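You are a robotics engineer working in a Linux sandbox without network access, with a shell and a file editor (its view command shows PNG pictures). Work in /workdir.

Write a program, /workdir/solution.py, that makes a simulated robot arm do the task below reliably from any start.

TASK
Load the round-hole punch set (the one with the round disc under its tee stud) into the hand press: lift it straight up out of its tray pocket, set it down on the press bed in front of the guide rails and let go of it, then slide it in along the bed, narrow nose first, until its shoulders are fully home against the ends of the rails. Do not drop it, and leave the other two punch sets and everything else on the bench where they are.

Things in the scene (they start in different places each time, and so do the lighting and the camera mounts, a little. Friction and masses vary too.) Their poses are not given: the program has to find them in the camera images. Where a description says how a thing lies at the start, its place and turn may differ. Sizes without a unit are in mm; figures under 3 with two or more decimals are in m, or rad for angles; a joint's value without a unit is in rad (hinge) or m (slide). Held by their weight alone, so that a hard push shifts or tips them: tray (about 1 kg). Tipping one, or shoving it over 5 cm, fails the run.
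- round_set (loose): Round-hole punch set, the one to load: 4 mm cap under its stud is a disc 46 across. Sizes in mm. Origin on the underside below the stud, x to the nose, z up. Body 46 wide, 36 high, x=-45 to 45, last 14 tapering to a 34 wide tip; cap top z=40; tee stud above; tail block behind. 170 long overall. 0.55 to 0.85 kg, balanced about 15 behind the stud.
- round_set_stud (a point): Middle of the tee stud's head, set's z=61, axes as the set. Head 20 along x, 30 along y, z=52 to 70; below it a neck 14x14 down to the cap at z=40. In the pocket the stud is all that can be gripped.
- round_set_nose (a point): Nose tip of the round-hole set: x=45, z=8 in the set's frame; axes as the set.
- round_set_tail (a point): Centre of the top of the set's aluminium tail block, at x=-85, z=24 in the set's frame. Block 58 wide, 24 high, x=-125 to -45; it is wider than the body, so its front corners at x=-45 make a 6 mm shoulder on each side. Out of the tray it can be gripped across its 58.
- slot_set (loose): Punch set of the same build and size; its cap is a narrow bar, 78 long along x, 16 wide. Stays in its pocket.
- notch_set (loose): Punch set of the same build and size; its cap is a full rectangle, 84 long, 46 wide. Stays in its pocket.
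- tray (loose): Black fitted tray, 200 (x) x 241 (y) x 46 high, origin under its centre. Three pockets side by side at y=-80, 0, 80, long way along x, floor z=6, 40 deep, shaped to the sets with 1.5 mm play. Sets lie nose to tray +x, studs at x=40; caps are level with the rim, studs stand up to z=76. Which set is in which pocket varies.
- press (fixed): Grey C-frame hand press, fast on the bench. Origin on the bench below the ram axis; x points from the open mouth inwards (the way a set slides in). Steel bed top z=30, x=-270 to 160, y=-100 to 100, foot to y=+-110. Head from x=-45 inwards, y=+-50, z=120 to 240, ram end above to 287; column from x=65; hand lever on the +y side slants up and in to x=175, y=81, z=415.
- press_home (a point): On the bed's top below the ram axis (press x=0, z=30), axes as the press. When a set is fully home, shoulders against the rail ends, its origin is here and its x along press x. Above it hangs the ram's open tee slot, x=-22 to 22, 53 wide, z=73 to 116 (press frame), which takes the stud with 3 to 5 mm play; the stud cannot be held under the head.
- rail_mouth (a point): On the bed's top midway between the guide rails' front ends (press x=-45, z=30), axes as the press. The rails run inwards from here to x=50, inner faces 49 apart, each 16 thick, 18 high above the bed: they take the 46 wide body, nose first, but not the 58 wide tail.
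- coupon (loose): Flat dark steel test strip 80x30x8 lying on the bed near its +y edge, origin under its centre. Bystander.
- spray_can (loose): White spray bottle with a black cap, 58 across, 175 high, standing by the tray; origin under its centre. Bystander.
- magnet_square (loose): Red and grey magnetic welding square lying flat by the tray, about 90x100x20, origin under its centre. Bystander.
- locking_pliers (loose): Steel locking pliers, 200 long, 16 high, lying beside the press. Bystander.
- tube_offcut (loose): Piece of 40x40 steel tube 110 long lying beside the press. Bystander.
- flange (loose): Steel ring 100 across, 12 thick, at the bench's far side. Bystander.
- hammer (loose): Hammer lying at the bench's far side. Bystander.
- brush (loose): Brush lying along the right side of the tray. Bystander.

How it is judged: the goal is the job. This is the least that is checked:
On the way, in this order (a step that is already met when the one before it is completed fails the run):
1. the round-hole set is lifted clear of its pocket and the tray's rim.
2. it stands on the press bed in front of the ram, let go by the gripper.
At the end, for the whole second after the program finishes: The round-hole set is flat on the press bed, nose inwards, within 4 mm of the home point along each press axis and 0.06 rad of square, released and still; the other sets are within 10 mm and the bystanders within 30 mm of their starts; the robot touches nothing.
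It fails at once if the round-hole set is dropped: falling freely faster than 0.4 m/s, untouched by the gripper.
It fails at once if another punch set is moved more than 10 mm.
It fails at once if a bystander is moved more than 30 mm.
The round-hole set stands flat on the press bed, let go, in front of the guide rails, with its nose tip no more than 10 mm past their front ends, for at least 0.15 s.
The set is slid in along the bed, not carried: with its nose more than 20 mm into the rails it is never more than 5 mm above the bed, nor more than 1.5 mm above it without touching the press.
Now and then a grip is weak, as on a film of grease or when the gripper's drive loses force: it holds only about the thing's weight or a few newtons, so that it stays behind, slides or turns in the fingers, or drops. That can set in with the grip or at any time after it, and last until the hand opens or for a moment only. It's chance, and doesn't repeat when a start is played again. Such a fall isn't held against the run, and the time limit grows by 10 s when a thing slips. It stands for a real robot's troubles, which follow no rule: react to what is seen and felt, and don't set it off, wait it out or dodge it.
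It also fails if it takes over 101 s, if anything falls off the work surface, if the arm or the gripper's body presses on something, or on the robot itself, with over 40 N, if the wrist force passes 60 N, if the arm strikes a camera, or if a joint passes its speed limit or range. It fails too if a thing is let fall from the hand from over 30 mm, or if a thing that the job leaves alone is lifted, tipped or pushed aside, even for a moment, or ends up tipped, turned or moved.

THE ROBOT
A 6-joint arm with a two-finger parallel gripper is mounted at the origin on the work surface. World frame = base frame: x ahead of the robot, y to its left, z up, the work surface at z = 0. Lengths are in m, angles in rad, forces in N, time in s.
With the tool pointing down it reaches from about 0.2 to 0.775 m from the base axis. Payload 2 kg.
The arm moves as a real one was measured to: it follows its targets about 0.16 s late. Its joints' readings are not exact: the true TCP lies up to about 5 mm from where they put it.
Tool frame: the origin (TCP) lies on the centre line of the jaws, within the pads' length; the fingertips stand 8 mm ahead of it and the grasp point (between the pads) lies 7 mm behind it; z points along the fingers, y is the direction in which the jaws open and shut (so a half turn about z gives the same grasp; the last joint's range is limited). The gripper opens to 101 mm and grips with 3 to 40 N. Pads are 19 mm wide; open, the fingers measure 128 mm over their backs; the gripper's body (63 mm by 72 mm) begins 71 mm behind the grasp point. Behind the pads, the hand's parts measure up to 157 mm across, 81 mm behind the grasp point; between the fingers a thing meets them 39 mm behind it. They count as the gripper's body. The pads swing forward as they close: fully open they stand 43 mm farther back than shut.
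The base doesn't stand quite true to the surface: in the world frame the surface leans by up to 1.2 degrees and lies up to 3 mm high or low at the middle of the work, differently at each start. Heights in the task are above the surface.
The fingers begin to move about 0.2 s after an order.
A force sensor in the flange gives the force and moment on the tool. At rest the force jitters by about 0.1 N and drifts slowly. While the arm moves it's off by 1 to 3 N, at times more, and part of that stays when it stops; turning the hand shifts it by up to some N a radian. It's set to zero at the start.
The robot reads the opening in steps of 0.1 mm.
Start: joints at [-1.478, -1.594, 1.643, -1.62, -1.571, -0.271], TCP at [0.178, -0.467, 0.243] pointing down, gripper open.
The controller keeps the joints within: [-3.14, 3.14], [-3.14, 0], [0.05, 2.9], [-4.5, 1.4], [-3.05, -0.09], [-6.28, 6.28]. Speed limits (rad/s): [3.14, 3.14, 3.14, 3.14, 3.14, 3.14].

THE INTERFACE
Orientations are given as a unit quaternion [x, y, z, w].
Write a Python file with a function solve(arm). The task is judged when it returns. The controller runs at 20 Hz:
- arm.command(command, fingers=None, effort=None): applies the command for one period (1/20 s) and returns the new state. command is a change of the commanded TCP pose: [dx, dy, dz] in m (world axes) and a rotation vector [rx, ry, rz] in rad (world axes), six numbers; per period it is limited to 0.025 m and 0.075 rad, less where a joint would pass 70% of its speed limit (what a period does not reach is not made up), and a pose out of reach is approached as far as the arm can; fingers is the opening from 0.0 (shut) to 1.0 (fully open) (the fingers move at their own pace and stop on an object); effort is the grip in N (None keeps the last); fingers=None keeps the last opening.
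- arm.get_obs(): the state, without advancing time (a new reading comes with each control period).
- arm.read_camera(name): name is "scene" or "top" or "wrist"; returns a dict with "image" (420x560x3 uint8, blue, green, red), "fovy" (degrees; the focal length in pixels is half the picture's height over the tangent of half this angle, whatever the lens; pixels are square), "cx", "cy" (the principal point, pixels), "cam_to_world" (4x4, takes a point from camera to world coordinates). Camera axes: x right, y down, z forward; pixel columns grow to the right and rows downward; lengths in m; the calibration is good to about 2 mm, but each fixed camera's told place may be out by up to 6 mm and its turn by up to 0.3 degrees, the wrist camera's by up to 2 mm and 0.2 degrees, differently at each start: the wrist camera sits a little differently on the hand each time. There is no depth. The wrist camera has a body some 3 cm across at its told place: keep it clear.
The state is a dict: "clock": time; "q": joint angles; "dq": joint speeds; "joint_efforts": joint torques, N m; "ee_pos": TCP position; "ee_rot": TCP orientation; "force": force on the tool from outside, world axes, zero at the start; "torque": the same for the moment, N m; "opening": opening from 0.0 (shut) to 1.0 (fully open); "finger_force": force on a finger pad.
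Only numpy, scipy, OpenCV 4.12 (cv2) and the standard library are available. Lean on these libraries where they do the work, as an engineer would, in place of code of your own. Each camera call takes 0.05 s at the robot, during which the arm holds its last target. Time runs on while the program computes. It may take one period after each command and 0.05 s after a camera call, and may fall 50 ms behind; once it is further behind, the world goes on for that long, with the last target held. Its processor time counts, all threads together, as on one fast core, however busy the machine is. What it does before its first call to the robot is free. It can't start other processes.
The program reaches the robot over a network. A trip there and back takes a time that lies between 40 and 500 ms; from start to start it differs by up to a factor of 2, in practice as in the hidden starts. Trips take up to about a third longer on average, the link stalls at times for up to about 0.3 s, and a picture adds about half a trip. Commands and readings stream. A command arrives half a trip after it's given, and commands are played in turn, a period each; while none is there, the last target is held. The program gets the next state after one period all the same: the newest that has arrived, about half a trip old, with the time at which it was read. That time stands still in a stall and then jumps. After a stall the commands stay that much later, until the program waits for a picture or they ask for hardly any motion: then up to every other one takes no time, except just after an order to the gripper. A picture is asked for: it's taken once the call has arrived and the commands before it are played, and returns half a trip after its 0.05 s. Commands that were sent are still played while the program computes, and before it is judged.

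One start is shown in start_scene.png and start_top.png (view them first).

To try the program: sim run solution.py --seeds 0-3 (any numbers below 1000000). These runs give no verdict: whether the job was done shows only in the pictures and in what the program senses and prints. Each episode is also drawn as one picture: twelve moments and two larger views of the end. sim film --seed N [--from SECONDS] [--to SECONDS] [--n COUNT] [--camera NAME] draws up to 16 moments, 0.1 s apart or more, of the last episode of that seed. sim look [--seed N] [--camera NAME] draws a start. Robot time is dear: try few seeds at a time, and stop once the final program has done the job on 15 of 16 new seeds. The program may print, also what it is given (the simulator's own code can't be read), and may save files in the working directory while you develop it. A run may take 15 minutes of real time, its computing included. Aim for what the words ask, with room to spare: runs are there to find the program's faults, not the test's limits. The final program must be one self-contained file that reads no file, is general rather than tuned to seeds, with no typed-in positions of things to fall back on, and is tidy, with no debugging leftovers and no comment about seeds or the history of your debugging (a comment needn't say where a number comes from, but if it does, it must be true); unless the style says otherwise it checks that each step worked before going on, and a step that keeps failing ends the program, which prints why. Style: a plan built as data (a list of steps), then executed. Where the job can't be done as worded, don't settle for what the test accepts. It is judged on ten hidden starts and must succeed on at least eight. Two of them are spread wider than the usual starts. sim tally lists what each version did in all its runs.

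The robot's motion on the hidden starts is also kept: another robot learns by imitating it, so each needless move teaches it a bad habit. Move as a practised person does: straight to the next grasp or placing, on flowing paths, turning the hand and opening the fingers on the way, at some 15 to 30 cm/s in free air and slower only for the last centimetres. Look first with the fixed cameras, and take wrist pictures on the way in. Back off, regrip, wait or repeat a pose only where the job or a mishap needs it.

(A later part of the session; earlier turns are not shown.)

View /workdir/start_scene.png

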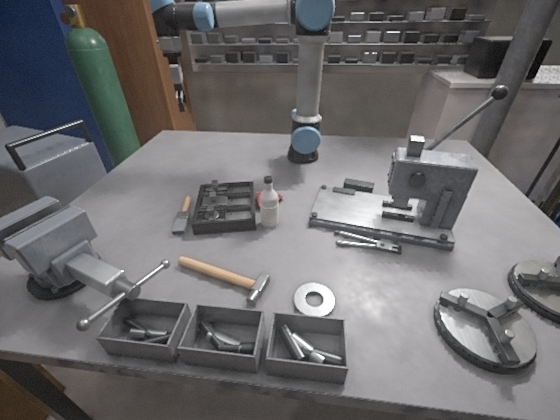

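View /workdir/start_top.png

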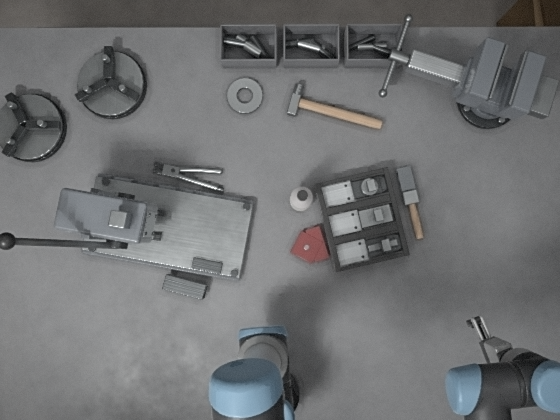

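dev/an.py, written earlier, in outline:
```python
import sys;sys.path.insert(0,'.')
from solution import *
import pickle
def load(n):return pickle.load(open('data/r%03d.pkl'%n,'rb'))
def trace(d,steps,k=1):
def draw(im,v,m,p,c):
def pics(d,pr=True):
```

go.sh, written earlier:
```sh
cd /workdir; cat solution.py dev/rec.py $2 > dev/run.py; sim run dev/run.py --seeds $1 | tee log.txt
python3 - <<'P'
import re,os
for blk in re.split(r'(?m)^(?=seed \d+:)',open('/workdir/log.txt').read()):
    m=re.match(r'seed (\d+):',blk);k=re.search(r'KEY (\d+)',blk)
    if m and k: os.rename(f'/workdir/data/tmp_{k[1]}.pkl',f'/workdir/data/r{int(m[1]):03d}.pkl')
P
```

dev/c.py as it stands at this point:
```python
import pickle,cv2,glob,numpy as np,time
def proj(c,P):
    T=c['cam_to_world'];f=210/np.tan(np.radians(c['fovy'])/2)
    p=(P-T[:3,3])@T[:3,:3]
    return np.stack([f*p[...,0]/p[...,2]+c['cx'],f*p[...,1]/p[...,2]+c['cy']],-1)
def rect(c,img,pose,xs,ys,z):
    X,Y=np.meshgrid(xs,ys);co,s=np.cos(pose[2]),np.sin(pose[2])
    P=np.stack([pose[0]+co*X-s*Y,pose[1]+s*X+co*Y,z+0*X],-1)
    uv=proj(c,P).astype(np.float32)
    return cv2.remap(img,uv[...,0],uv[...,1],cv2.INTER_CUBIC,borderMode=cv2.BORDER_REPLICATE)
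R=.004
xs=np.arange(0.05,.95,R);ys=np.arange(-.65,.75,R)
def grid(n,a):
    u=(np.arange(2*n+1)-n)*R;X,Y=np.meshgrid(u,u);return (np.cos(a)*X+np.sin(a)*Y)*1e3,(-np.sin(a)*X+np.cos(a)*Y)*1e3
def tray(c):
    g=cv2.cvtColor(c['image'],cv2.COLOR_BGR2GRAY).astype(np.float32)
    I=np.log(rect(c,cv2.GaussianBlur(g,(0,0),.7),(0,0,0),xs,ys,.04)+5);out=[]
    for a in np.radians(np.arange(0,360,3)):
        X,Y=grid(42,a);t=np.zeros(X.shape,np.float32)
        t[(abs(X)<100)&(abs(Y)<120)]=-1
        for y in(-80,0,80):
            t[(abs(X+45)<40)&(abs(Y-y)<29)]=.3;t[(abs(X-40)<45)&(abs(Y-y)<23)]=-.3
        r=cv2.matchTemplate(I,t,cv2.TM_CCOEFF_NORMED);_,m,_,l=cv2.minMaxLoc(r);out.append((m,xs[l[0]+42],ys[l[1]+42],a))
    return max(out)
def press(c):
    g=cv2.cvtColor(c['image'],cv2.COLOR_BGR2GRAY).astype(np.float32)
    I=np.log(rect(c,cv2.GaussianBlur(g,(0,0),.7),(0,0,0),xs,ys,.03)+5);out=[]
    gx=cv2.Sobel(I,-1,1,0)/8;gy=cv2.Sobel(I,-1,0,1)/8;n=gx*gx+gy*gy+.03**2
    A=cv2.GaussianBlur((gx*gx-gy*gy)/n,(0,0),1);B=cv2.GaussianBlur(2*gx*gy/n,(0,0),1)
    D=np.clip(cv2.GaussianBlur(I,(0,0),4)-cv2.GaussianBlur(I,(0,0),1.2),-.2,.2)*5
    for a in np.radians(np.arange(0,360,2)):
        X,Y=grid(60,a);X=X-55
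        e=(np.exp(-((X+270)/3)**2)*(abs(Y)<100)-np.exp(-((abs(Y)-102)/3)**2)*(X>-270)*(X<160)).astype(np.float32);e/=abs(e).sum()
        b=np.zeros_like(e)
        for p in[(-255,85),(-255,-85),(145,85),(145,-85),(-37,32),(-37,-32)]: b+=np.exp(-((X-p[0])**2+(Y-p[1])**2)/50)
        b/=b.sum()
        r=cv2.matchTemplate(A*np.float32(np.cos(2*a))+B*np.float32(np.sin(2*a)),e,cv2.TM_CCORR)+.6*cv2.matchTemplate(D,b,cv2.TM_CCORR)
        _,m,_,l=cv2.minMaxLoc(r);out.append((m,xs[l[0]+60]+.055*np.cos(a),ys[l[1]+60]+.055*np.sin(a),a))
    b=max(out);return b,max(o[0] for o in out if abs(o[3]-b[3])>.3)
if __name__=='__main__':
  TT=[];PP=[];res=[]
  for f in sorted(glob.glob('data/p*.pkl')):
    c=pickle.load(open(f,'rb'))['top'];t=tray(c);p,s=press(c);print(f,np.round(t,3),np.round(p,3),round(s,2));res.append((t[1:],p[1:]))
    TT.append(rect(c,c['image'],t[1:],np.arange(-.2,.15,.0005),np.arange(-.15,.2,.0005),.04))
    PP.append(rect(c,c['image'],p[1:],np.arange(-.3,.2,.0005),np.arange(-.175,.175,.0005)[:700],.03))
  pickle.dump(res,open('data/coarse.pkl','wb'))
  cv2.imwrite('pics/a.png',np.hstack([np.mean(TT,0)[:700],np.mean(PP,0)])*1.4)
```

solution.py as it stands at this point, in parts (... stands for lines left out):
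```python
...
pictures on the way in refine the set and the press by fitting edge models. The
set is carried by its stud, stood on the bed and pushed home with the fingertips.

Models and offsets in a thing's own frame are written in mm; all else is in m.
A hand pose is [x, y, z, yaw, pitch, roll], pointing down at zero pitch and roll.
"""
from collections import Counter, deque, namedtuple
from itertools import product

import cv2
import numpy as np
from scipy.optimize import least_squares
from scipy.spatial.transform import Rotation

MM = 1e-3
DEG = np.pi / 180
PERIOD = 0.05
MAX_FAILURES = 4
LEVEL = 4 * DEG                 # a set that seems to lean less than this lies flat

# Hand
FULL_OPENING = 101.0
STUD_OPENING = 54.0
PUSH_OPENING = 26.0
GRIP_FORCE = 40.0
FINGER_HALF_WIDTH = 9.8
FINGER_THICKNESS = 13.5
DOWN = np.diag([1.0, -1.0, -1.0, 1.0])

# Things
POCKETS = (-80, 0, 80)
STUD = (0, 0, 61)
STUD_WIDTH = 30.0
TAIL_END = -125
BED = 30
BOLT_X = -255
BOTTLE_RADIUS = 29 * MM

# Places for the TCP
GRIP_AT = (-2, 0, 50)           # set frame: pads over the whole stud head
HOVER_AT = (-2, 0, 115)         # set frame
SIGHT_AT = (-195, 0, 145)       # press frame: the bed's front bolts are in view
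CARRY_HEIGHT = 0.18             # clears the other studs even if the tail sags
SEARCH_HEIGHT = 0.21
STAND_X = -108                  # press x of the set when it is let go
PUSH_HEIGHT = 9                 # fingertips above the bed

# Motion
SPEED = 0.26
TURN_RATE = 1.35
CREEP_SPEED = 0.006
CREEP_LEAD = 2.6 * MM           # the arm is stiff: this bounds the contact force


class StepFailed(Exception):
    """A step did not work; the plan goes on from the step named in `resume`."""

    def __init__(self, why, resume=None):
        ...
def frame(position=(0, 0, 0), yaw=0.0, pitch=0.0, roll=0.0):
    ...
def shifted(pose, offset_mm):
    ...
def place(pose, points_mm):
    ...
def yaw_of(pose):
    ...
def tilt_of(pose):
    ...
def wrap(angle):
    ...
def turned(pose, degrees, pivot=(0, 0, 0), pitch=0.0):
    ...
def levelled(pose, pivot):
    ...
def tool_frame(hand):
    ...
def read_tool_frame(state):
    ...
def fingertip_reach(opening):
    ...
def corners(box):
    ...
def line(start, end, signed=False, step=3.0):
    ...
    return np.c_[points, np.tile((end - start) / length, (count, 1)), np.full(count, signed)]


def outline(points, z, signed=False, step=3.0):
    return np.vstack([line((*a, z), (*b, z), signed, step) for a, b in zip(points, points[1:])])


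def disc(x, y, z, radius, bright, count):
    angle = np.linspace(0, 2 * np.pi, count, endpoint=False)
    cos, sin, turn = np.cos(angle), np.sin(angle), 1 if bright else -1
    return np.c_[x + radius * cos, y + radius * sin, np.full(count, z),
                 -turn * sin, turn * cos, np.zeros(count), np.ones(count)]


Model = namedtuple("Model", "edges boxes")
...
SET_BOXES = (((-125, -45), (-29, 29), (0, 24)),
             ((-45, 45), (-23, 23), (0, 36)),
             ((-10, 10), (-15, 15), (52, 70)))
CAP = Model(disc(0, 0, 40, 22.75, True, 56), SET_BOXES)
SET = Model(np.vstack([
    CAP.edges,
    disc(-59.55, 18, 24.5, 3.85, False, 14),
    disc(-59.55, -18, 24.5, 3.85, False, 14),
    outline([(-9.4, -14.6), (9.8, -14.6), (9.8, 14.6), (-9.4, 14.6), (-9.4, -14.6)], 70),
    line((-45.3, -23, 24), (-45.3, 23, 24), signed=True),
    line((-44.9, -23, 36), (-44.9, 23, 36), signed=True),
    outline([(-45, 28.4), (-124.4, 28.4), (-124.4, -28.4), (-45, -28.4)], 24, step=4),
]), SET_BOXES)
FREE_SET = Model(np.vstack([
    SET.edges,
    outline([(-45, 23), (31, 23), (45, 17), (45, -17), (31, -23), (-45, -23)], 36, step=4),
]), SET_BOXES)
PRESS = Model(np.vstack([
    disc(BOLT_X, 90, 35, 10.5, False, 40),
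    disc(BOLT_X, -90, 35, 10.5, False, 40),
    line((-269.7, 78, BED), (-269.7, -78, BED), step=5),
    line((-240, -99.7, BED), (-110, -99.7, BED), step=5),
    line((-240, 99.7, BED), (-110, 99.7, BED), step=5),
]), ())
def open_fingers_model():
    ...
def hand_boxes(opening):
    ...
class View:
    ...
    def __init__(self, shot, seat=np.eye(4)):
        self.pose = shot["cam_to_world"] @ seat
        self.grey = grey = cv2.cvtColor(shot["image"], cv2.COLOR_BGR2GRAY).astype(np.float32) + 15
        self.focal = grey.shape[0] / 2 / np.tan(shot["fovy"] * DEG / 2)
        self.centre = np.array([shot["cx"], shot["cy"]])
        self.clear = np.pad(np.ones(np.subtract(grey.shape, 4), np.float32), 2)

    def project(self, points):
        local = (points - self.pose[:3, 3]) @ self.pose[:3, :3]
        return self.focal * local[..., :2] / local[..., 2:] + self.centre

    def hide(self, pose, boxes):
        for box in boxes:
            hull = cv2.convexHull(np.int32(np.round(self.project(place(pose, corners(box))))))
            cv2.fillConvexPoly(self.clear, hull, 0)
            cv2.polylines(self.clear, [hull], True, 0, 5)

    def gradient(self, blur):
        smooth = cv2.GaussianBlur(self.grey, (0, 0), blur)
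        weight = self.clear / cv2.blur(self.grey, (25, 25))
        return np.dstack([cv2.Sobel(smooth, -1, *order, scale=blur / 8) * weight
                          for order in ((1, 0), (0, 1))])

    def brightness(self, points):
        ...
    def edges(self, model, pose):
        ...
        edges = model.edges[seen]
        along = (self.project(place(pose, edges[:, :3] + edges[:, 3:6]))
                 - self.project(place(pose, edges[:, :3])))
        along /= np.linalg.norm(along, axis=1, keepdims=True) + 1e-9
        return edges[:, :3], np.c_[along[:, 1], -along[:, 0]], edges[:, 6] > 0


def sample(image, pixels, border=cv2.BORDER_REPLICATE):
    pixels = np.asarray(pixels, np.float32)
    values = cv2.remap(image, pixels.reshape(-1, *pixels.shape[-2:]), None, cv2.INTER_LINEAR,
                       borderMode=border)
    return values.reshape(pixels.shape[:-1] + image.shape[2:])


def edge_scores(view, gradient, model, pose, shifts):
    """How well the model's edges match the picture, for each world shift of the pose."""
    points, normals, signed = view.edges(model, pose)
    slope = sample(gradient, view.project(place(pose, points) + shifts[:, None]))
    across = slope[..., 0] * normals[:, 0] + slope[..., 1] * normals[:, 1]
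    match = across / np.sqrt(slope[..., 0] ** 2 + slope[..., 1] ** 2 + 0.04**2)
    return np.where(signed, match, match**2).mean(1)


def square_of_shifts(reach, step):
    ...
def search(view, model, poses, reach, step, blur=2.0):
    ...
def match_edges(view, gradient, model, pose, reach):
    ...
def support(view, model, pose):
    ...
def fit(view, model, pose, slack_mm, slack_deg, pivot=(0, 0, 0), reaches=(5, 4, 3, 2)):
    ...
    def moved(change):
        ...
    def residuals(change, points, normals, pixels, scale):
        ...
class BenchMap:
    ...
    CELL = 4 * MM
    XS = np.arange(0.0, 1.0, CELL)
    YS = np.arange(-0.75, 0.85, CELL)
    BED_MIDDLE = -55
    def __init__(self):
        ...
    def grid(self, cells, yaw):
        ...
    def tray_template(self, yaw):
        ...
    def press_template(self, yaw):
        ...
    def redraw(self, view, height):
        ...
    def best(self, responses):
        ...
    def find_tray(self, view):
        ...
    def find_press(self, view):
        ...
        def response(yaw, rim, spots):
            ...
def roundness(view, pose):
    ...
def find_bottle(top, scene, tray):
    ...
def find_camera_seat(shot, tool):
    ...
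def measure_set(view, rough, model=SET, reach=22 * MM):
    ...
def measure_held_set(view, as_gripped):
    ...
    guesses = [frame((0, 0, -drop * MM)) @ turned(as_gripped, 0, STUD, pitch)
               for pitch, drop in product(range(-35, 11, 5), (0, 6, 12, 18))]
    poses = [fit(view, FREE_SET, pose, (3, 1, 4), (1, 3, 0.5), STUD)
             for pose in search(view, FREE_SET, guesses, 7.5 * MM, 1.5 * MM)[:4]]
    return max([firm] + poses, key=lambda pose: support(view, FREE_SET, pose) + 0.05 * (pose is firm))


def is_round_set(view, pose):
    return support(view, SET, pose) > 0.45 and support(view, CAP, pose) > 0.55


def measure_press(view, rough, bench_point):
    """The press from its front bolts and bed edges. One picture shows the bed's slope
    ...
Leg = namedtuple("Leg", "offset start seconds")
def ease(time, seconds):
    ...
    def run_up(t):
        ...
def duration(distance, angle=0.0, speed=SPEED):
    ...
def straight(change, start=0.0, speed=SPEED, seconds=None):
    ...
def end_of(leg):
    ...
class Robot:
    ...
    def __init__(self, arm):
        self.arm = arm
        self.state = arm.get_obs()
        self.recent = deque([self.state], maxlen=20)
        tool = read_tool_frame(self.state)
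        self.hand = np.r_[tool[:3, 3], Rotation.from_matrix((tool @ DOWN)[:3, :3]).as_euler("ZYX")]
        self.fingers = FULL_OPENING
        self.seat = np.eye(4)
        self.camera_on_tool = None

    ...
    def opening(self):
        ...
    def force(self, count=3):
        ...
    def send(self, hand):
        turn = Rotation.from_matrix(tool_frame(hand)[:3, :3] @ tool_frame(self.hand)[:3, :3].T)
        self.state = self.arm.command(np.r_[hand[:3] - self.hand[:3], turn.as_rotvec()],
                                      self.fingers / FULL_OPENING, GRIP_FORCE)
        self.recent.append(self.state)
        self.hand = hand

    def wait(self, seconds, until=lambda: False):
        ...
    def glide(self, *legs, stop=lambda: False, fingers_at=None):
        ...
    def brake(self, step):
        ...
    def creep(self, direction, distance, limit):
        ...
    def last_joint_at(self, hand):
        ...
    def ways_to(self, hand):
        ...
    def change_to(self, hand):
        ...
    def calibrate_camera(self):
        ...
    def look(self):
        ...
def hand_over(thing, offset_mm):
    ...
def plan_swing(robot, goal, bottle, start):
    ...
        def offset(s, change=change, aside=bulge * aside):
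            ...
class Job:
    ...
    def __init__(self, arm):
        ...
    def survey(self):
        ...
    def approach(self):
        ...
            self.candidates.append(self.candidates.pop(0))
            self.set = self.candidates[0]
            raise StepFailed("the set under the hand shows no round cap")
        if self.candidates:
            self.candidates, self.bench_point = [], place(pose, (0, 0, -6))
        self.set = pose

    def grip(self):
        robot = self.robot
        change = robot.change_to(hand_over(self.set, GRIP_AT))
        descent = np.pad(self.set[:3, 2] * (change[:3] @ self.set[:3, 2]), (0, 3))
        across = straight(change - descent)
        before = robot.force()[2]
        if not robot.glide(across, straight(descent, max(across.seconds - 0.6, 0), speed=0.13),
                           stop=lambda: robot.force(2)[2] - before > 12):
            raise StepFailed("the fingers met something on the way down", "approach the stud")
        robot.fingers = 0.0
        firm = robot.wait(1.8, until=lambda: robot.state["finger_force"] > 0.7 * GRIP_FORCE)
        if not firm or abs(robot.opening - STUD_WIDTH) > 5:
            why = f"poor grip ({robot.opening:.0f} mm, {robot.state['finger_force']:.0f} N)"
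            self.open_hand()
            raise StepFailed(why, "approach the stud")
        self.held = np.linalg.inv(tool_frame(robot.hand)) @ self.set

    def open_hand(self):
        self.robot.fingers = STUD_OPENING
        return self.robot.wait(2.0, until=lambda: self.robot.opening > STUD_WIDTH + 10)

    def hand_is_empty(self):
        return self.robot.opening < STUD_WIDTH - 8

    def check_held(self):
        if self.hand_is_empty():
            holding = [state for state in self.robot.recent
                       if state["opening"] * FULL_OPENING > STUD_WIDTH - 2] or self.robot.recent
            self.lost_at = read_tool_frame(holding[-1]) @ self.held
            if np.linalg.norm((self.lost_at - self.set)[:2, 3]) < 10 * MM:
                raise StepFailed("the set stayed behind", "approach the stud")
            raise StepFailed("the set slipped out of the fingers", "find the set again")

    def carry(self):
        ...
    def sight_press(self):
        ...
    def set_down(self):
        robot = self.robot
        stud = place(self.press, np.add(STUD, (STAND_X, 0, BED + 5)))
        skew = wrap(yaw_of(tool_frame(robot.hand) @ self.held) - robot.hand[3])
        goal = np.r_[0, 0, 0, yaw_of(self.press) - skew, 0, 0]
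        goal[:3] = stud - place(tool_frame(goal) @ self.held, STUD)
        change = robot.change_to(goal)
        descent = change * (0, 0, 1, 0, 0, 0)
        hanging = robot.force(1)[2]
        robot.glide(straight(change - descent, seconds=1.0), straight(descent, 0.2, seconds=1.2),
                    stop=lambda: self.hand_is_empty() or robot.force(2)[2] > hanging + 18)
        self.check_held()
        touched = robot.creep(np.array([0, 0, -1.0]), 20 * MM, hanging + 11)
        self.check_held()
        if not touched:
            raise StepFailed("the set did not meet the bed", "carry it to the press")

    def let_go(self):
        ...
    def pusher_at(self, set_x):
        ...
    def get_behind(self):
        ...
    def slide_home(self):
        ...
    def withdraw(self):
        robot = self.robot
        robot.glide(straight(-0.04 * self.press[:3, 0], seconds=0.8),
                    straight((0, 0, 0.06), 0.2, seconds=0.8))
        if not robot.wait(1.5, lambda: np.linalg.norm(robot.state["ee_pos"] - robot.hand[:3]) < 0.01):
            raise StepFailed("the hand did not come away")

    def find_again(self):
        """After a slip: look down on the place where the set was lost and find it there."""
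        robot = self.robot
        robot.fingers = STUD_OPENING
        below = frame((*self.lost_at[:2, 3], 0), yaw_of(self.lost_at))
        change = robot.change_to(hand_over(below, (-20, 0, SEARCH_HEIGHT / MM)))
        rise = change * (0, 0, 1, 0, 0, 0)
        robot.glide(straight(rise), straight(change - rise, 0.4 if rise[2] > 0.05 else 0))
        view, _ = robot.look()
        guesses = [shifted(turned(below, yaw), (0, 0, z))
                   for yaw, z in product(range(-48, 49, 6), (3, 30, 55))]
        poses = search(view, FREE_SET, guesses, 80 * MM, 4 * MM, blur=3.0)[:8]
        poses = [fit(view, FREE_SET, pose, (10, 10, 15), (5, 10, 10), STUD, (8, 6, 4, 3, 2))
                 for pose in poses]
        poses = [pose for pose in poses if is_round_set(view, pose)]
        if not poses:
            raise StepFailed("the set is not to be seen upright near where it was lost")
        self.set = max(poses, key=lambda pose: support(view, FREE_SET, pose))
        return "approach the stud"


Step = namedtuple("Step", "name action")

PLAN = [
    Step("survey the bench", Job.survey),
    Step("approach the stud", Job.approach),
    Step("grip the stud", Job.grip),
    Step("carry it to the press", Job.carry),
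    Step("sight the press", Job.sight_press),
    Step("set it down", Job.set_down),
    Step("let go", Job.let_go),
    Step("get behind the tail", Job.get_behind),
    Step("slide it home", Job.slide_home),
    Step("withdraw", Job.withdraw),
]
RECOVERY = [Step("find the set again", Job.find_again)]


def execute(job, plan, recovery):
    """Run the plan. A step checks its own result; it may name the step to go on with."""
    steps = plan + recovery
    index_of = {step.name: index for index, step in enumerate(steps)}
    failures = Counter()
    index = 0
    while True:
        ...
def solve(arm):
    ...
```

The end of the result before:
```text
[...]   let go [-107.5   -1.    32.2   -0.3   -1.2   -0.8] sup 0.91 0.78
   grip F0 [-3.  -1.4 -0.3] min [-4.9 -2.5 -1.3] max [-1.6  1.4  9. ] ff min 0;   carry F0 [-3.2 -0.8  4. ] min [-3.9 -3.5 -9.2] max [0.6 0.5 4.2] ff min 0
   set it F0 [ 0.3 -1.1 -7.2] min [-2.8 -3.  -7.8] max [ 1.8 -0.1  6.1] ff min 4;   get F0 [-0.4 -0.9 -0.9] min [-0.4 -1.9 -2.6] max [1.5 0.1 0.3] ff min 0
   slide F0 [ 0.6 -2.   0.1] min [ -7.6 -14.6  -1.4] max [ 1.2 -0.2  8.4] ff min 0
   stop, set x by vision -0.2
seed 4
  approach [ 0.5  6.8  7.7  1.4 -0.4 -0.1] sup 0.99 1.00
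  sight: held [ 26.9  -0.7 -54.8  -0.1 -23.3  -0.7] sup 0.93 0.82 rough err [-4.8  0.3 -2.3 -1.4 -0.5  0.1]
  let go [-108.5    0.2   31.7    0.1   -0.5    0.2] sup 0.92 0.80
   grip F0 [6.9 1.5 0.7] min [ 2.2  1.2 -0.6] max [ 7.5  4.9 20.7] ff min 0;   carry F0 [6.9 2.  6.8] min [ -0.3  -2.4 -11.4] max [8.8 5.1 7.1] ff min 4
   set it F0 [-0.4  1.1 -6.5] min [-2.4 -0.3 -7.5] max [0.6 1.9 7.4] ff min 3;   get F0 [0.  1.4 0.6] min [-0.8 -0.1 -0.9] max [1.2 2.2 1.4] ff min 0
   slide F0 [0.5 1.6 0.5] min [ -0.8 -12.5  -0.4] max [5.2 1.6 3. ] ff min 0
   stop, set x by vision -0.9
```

```bash
cd /workdir; cat > dev/drop.py <<'E'
_W={'983318':(2.0,.3),'971444':(0.0,0),'443450':(1.3,.3),'850612':(2.8,.0),'626023':(3.0,.4),'361447':(1.5,0.4),'853560':(0.6,0)}
def _meddle(s,f,e):
    t0,pre=_W['%06d'%int(s.pics[0][2]['cam_to_world'][2,3]*1e9%1e6)]
    if s.step.startswith('carry') or hasattr(s,'n'): s.n=getattr(s,'n',0)+1
    if hasattr(s,'n'):
        t=s.n*.05
        if t0-pre<=t<t0: e=3
        if t0<=t<t0+(.3 if t0>0 else .7): f=.32
    return f,e
E
bash dev/go.sh 2-5 dev/drop.py;  python3 dev/an.py 2 3 4 5 | grep -v F0
```

```text
seed 2: ran (21.26 s, 6.42 s of it while the program computed)
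  peaks (forces smoothed over 0.04 s; joint_speed as a share of its limit): {'wrist_N': 8.59, 'joint_speed': 0.36}
  printed:
    carry it to the press: the set slipped out of the fingers
    find the set again: the set is not to be seen upright near where it was lost
    find the set again: the set is not to be seen upright near where it was lost
    find the set again: the set is not to be seen upright near where it was lost
    find the set again: the set is not to be seen upright near where it was lost
    Giving up: 'find the set again' failed 4 times.
    KEY 983318 survey@0.0 approach@4.3 grip@6.2 carry@9.1 find@10.7 find@13.0 find@15.3 find@17.6
seed 3: ran (28.77 s, 0.67 s of it while the program computed)
  peaks (forces smoothed over 0.04 s; joint_speed as a share of its limit): {'wrist_N': 24.16, 'joint_speed': 0.48}
  printed:
    carry it to the press: the set stayed behind
    The round-hole set is home.
    KEY 971444 survey@0.0 approach@4.8 grip@6.5 carry@7.9 approach@8.9 grip@10.7 carry@15.6 sight@16.0 set@18.8 let@19.8 get@21.5 slide@25.3 withdraw@26.5
seed 4: ran (21.71 s, 6.55 s of it while the program computed)
  peaks (forces smoothed over 0.04 s; joint_speed as a share of its limit): {'wrist_N': 8.08, 'joint_speed': 0.56}
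  printed:
    carry it to the press: the set slipped out of the fingers
    find the set again: the set is not to be seen upright near where it was lost
    find the set again: the set is not to be seen upright near where it was lost
    find the set again: the set is not to be seen upright near where it was lost
    find the set again: the set is not to be seen upright near where it was lost
    Giving up: 'find the set again' failed 4 times.
    KEY 443450 survey@0.0 approach@4.8 grip@6.5 carry@8.9 find@10.6 find@13.0 find@15.3 find@17.6
seed 5: ran (38.22 s, 2.27 s of it while the program computed)
  peaks (forces smoothed over 0.04 s; joint_speed as a share of its limit): {'wrist_N': 26.05, 'joint_speed': 0.37}
  printed:
    carry it to the press: the set slipped out of the fingers
    carry it to the press: the set stayed behind
    The round-hole set is home.
    KEY 850612 survey@0.0 approach@4.9 grip@6.7 carry@10.5 find@12.6 approach@15.5 grip@17.4 carry@18.5 approach@19.5 grip@21.4 carry@23.7 sight@24.2 set@27.6 let@28.7 get@30.4 slide@34.5 withdraw@35.8
seed 2 drawn, picture: /workdir/pics/film_41_2.png
seed 3 drawn, picture: /workdir/pics/film_41_3.png
seed 4 drawn, picture: /workdir/pics/film_41_4.png
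seed 5 drawn, picture: /workdir/pics/film_41_5.png
4 run
seed 2
  approach [-3.2 -1.5 -0.7  1.7 -0.2 -0.1] sup 0.89 1.00
  find the [ 0. -0.  0.  0.  0.  0.] sup 0.06 0.16
  find the [ 0. -0.  0.  0.  0.  0.] sup 0.09 0.16
  find the [ 0. -0.  0.  0.  0.  0.] sup 0.12 0.21
  find the [ 0. -0.  0.  0.  0.  0.] sup 0.09 0.21
seed 3
  approach [-5.1  0.4  1.6 -1.  -0.5  0.4] sup 0.92 1.00
  approach [-0.  -0.2  0.2 -0.  -0.  -0. ] sup 0.93 1.00
  sight: held [  2.4   0.8 -52.1   0.2   0.4   0.6] sup 0.94 0.81 rough err [-11.3  -1.    0.8  -0.9  -0.2   0.3]
  let go [-107.4    0.2   32.    -0.1   -1.1   -0.7] sup 0.88 0.80
   stop, set x by vision -0.2
seed 4
  approach [ 0.5  6.8  7.7  1.4 -0.4 -0.1] sup 0.98 1.00
  find the [ 0. -0.  0.  0.  0.  0.] sup 0.10 0.16
  find the [ 0. -0.  0.  0.  0.  0.] sup 0.10 0.13
  find the [ 0. -0.  0.  0.  0.  0.] sup 0.11 0.13
  find the [ 0. -0.  0.  0.  0.  0.] sup 0.08 0.13
seed 5
  approach [-1.1  1.5 -0.4 -0.5  0.1 -0.3] sup 0.89 1.00
  find the [-238.8  -94.2   -1.3  129.4   -0.2    0.2] sup 0.83 0.96
  approach [-0.2 -0.8 -1.6 -0.3 -0.2 -0.5] sup 0.94 0.96
  approach [ 0.1  0.2  0.1 -0.2  0.   0.1] sup 0.98 0.98
  sight: held [  2.9   0.5 -52.2   0.3  -0.3   0.3] sup 0.97 0.73 rough err [-2.5 -7.1 -8.9 -2.7  0.9 -0.4]
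  let go [-108.6   -0.7   29.5    0.     0.3   -1.2] sup 0.84 0.82
   stop, set x by vision 0.1
```

```bash
cd /workdir; python3 -c "
import sys;sys.path.insert(0,'dev')
from an import *
o=[]
for n in (2,4,5):
  d=load(n);P=[c['image'] for st,nn,c,_ in d['pics'] if st[:4]=='find']
  E=[c['image'] for st,nn,c,_ in d['pics'] if st=='end']
  o.append(np.hstack([P[0]]+E))
cv2.imwrite('pics/a.png',np.vstack(o))
d=load(5);d['log']=[l for l in d['log'] if 15<l[2]['clock']<19.5];trace(d,['grip','carry'],2)
"; sim film --seed 2 --from 8.2 --to 10 --n 12
```

View /workdir/pics/a.png

```text
grip the 15.63 [408.3  29.5 120.2] 209 [-0.  0.  0.] [ 3.7 -1.6 -0.2] op 54.0 ff 0.0 q6 -3.91
grip the 15.72 [408.2  29.5 119.8] 209 [0.  0.  0.4] [ 3.7 -1.7  0.1] op 54.0 ff 0.0 q6 -3.91
grip the 15.83 [408.   29.5 117.2] 209 [0.2 0.  3. ] [ 3.8 -1.7  0.2] op 54.0 ff 0.0 q6 -3.91
grip the 15.93 [407.8  29.5 110.9] 209 [0.4 0.1 9.3] [ 3.7 -1.7  0.2] op 54.0 ff 0.0 q6 -3.91
grip the 16.03 [407.8  29.5 100.9] 209 [ 0.5  0.1 19.2] [ 3.8 -1.4  0.1] op 54.0 ff 0.0 q6 -3.91
grip the 16.11 [407.8  29.5  88.5] 209 [ 0.4  0.  31.3] [ 3.5 -1.4  0.3] op 54.0 ff 0.0 q6 -3.91
grip the 16.23 [407.9  29.5  75.8] 209 [ 0.2 -0.  41.3] [ 4.  -2.   0.2] op 54.0 ff 0.0 q6 -3.91
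grip the 16.33 [407.9  29.6  65. ] 209 [ 0.2 -0.1 45.8] [ 4.1 -2.5  0.7] op 54.0 ff 0.0 q6 -3.90
grip the 16.44 [407.9  29.6  57.8] 209 [ 0.1 -0.1 42.9] [ 4.1 -1.8  0.6] op 54.0 ff 0.0 q6 -3.90
grip the 16.52 [407.9  29.6  54.4] 209 [ 0.1 -0.1 37.7] [ 3.8 -2.   0.9] op 54.0 ff 0.0 q6 -3.90
grip the 16.63 [407.9  29.6  53.7] 209 [ 0.1 -0.1 24.4] [ 2.9 -1.7  0.5] op 54.0 ff 0.0 q6 -3.90
grip the 16.72 [407.9  29.6  53.7] 209 [ 0.  -0.  15.5] [ 3.6 -1.7 -0.1] op 54.0 ff 0.0 q6 -3.90
grip the 16.82 [407.9  29.6  53.7] 209 [-0.1 -0.   6.9] [ 2.7 -2.1  0.4] op 54.0 ff 0.0 q6 -3.90
grip the 16.94 [407.9  29.6  53.7] 209 [-0.   0.   2.1] [ 3.6 -1.3  0.3] op 54.0 ff 0.0 q6 -3.90
grip the 17.03 [407.9  29.6  53.7] 209 [-0.1  0.   0.7] [ 3.6 -1.9  0.1] op 54.0 ff 0.0 q6 -3.90
grip the 17.13 [407.9  29.6  53.7] 209 [-0.   0.   0.2] [ 3.2 -1.9  0.5] op 54.0 ff 0.0 q6 -3.90
grip the 17.23 [407.9  29.6  53.7] 209 [-0.  0.  0.] [ 3.5 -1.8  0.1] op 44.8 ff 0.0 q6 -3.90
grip the 17.34 [407.9  29.6  53.7] 209 [-0. -0.  0.] [ 3.6 -1.6  0.2] op 31.0 ff 0.0 q6 -3.90
carry it 17.43 [407.9  29.6  53.7] 209 [ 0.3 -0.1  0.3] [ 2.6 -2.2  6.3] op 29.1 ff 35.5 q6 -3.90
carry it 17.53 [407.9  29.6  54. ] 209 [ 0.3 -0.1 -0.1] [ 3.6 -2.1  3.8] op 29.1 ff 35.5 q6 -3.90
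carry it 17.63 [407.9  29.6  56.6] 209 [ 0.2 -0.1 -2.8] [ 4.3 -2.3  1.5] op 29.6 ff 17.6 q6 -3.90
carry it 17.73 [407.9  29.6  62.9] 209 [ 0.2 -0.1 -9.1] [ 4.3 -2.3  1.7] op 29.6 ff 17.0 q6 -3.90
carry it 17.83 [407.9  29.6  73.6] 209 [  0.2  -0.1 -19.8] [ 4.6 -2.1 -0.1] op 29.6 ff 16.8 q6 -3.90
carry it 17.93 [407.9  29.6  88. ] 209 [ -0.1   0.  -33.7] [ 4.2 -2.5 -1.8] op 29.6 ff 16.1 q6 -3.90
carry it 18.02 [407.9  29.6 104.7] 209 [ -0.2  -0.  -48. ] [ 4.5 -2.1 -1.6] op 29.6 ff 14.8 q6 -3.90
carry it 18.12 [407.9  29.6 121.7] 209 [ -0.2  -0.  -59.3] [ 4.2 -2.5 -1.5] op 29.5 ff 15.5 q6 -3.90
carry it 18.24 [407.9  29.6 138.6] 209 [ -0.1  -0.1 -64.6] [ 3.9 -2.  -2. ] op 29.1 ff 15.4 q6 -3.90
carry it 18.32 [407.9  29.6 154.2] 209 [  0.1  -0.  -70.2] [ 2.9 -1.5 -0.5] op 19.3 ff 0.0 q6 -3.90
carry it 18.43 [407.9  29.6 166. ] 209 [  0.2  -0.1 -65.1] [ 4.2 -1.9 -0.2] op 0.3 ff 0.0 q6 -3.90
picture: /workdir/pics/part_0_2.png
```

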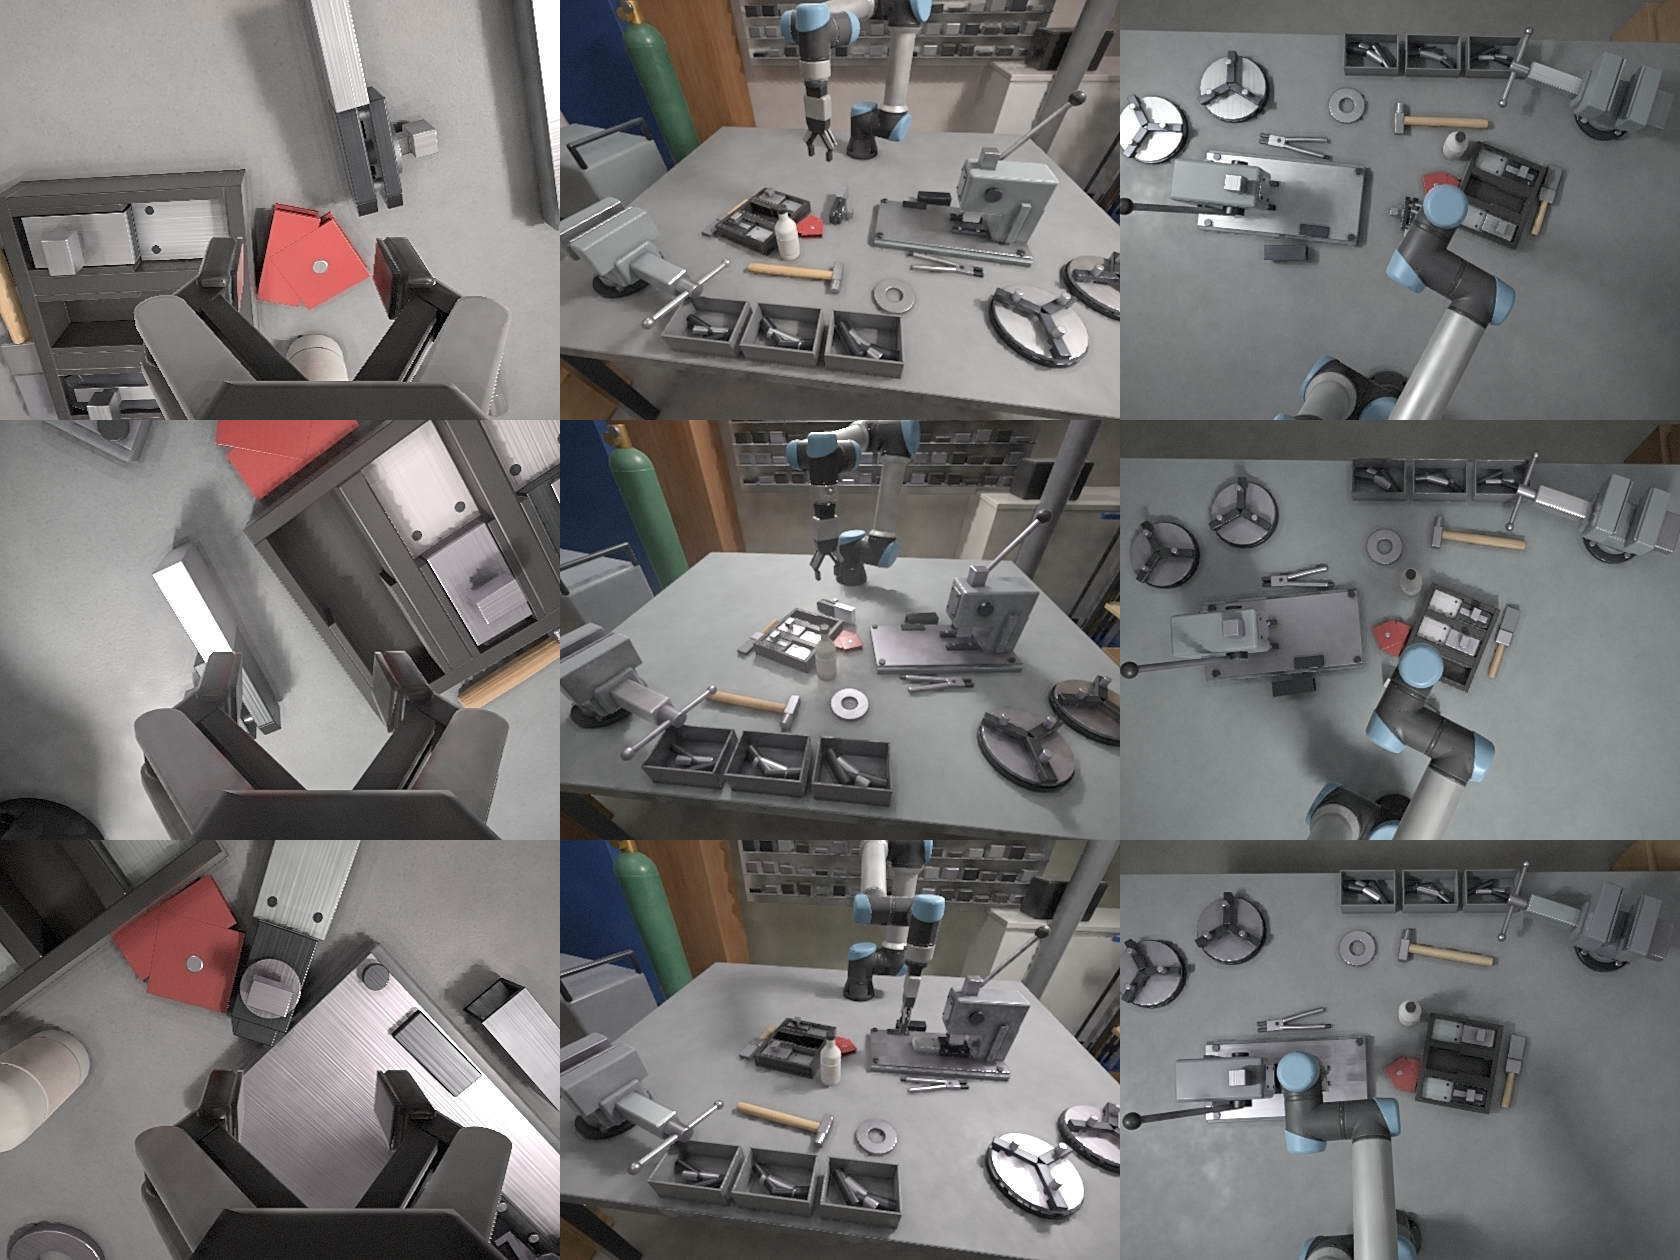

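```bash
cd /workdir; python3 - <<'E'
s=open('solution.py').read()
def rep(a,b):
    global s
    assert s.count(a)==1,(a,s.count(a));s=s.replace(a,b)
rep('''PRESS = Model(''','''TOPPLED_SET = Model(np.vstack([
    box_edges(SET_BOXES[0], step=6),
    box_edges(((-45, 31), (-23, 23), (0, 36)), step=7),
    box_edges(SET_BOXES[2], step=3),
]), SET_BOXES)
PRESS = Model(''')
rep('''def disc(x''','''def box_edges(box, step):
    return np.vstack([line(a, b, step=step) for a, b in combinations(corners(box), 2)
                      if np.count_nonzero(a - b) == 1])


def disc(x''')
rep("import product","import combinations, product")
rep('''    def project(self, points):
        local = (points - self.pose[:3, 3]) @ self.pose[:3, :3]
        return self.focal * local[..., :2] / local[..., 2:] + self.centre
''','''    def project(self, points):
        local = (points - self.pose[:3, 3]) @ self.pose[:3, :3]
        return self.focal * local[..., :2] / local[..., 2:] + self.centre

    def project_shifted(self, points, shifts):
        """The pixels of all points for each world shift."""
        local = np.float32((points - self.pose[:3, 3]) @ self.pose[:3, :3])
        shifts = np.float32(shifts @ self.pose[:3, :3])
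        x, y, z = (np.add.outer(shifts[:, k], local[:, k]) for k in range(3))
        scale, (cx, cy) = np.float32(self.focal) / z, np.float32(self.centre)
        return cv2.merge([x * scale + cx, y * scale + cy])
''')
rep('''    slope = sample(gradient, view.project(place(pose, points) + shifts[:, None]))
''','''    normals = np.float32(normals)
    slope = sample(gradient, view.project_shifted(place(pose, points), shifts))
''')
rep("def sample(image, pixels, border=cv2.BORDER_REPLICATE):","def sample(image, pixels):");rep("borderMode=border","borderMode=cv2.BORDER_REPLICATE")
rep('''def is_round_set(''','''def find_fallen_set(view, lost_at):
    """The set near where it was lost, upright or on its side; None if it is not seen."""
    spots = [turned(lost_at, yaw, MIDDLE) for yaw in range(-54, 55, 6)]

    def best_of(model, guesses, accept):
        sparse = Model(model.edges[::2], model.boxes)
        poses = search(view, sparse, guesses, 0.12, 5 * MM, blur=2.5)[:10]
        poses = [fit(view, model, pose, (10, 10, 12), (5, 8, 8), MIDDLE, (8, 6, 4, 3, 2))
                 for pose in poses]
        return max(filter(accept, poses), key=lambda pose: support(view, model, pose), default=None)

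    upright = [shifted(spot, (0, 0, z)) for spot, z in product(spots, (0, BED, 55))]
    pose = best_of(FREE_SET, upright, lambda pose: is_round_set(view, pose))
    if pose is not None:
        return pose
    toppled = [shifted(spot, (0, 0, z + 25)) @ frame(pitch=4 * DEG, roll=roll * DEG)
               for spot, z, roll in product(spots, (0, BED), (-90, 90))]
    return best_of(TOPPLED_SET, toppled, lambda pose: support(view, TOPPLED_SET, pose) > 0.6)


def is_round_set(''')
rep("STUD_WIDTH = 30.0\n","STUD_WIDTH = 30.0\nSTUD_LENGTH = 20.0\nMIDDLE = (-40, 0, 20)\n")
rep("SEARCH_HEIGHT = 0.21","SEARCH_HEIGHT = 0.27")
rep("GRIP_FORCE = 40.0\n","GRIP_FORCE = 40.0\nPIVOT_FORCE = 10.0              # holds the set's weight but lets it swing\n")
rep("self.fingers / FULL_OPENING, GRIP_FORCE)","self.fingers / FULL_OPENING, self.effort)")
rep("        self.fingers = FULL_OPENING\n","        self.fingers, self.effort = FULL_OPENING, GRIP_FORCE\n")
a=s.index('    def find_again');b=s.index('Step = namedtuple')
s=s[:a]+'''    def find_again(self):
        """After a slip: look down on the place where the set was lost and find it there."""
        robot = self.robot
        robot.fingers = STUD_OPENING
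        below = frame((*self.lost_at[:2, 3], 0), yaw_of(self.lost_at))
        change = robot.change_to(hand_over(below, (MIDDLE[0], 0, SEARCH_HEIGHT / MM)))
        rise = change * VERTICAL
        robot.glide(straight(rise), straight(change - rise, 0.5 if rise[2] > 0.12 else 0))
        pose = find_fallen_set(robot.look()[0], below)
        if pose is None:
            self.lost_at = turned(below, 90, MIDDLE)
            raise StepFailed("the set is not to be seen near where it was lost")
        self.set = self.lost_at = pose
        return "approach the stud" if tilt_of(pose) < 50 * DEG else "stand the set up"

    def stand_up(self):
        """Pinch the stud of a toppled set end to end and lift, so that its weight swings it upright."""
        robot = self.robot
        stud = place(self.set, STUD)
        ways = [robot.change_to(np.r_[stud - (0, 0, 6 * MM), yaw_of(self.set) + turn, 0, 0])
                for turn in (np.pi / 2, -np.pi / 2)]
        self.descend(min(ways, key=lambda way: abs(way[3])), "find the set again")
        unloaded = robot.force(1)[2]
        self.close_on(STUD_LENGTH, PIVOT_FORCE, "find the set again")
        over_body = -0.03 * self.set[:3, 2] * (1, 1, 0)
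        robot.glide(straight(over_body + (0, 0, 0.055), speed=0.06))
        robot.glide(straight((0, 0, -0.012), speed=0.04))
        robot.creep(np.array([0, 0, -1.0]), 25 * MM, unloaded + 5)
        self.open_hand()
        self.lost_at = frame(over_body) @ frame(stud, yaw_of(self.set))
        return "find the set again"


'''+s[b:]
a=s.index('    def grip(self)');b=s.index('    def open_hand')
s=s[:a]+'''    def grip(self):
        robot = self.robot
        self.descend(robot.change_to(hand_over(self.set, GRIP_AT)), "approach the stud",
                     axis=self.set[:3, 2])
        self.close_on(STUD_WIDTH, GRIP_FORCE, "approach the stud")
        self.held = np.linalg.inv(tool_frame(robot.hand)) @ self.set

    def descend(self, change, resume, axis=VERTICAL[:3]):
        """Come down along an axis, lined up with the goal before the last part."""
        robot = self.robot
        descent = np.pad(axis * (change[:3] @ axis), (0, 3))
        across = straight(change - descent)
        before = robot.force()[2]
        if not robot.glide(across, straight(descent, max(across.seconds - 0.6, 0), speed=0.13),
                           stop=lambda: robot.force(2)[2] - before > 12):
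            raise StepFailed("the fingers met something on the way down", resume)

    def close_on(self, width, effort, resume):
        robot = self.robot
        robot.fingers, robot.effort = 0.0, effort
        firm = robot.wait(2.0, until=lambda: robot.state["finger_force"] > 0.7 * effort
                          and robot.opening < width + 3)
        if not firm or robot.opening < width - 5:
            why = f"poor grip ({robot.opening:.0f} mm, {robot.state['finger_force']:.0f} N)"
            self.open_hand()
            raise StepFailed(why, resume)

'''+s[b:]
rep("        self.robot.fingers = STUD_OPENING\n","        self.robot.fingers, self.robot.effort = STUD_OPENING, GRIP_FORCE\n")
rep("change * (0, 0, 1, 0, 0, 0)","change * VERTICAL")
rep("CREEP_SPEED = ","VERTICAL = np.array([0.0, 0, 1, 0, 0, 0])\nCREEP_SPEED = ")
s=s.replace("np.array([0, 0, -1.0])","-VERTICAL[:3]")
rep('''RECOVERY = [Step("find the set again", Job.find_again)]''','''RECOVERY = [
    Step("find the set again", Job.find_again),
    Step("stand the set up", Job.stand_up),
]''')
open('solution.py','w').write(s)
E
cat > dev/fall.py <<'E'
import sys;sys.path.insert(0,'dev')
from an import *
import time
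o=[]
for n in map(int,sys.argv[1:]):
    d=load(n)
    for name,t,k,pre,post in [e for e in d['ev'] if e[0][:4]=='find'][:2]:
        st,nn,c,ob=d['pics'][k-1];v=View(c,d['seat']);tool=c['cam_to_world']@np.linalg.inv(d['cam']);v.hide(tool,hand_boxes(ob['opening']*101));t0=time.time()
        L=pre['lost_at'];s=find_fallen_set(v,frame((*L[:2,3],0),yaw_of(L)));im=c['image'].copy()
        if s is not None:
            m=TOPPLED_SET if tilt_of(s)>.8 else FREE_SET;draw(im,v,m,s,(0,0,255));print(n,sh(L),sh(s),support(v,m,s),time.time()-t0)
        else:print(n,None)
        o.append(im)
o+=[o[0]*0]*(-len(o)%3);cv2.imwrite('pics/a.png',np.vstack([np.hstack(o[i:i+3]) for i in range(0,len(o),3)]))
E
python3 dev/fall.py 2 4 5 6
```

View /workdir/pics/a.png

```text
2 [ 491.7 -115.4  130.1  -24.6   -0.2   -0.1] [498.4 -66.8  12.5  -7.8   3.5 -85.2] 0.7976878612716763 1.2124872207641602
2 [ 491.7 -115.4  130.1  -24.6   -0.2   -0.1] [498.3 -66.7  13.   -7.8   3.7 -85. ] 0.8034682080924855 1.189885139465332
4 None
4 None
5 [411.9  57.5 129.1  45.9   0.1  -0.3] [409.6  31.4   5.3  29.   -0.    0.6] 0.8044444444444444 0.6127660274505615
6 [416.5 251.4  34.7  95.1   0.6  -0.1] [415.9 251.9  38.6  95.4  -0.6   0.1] 0.9506726457399103 0.5105266571044922
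```

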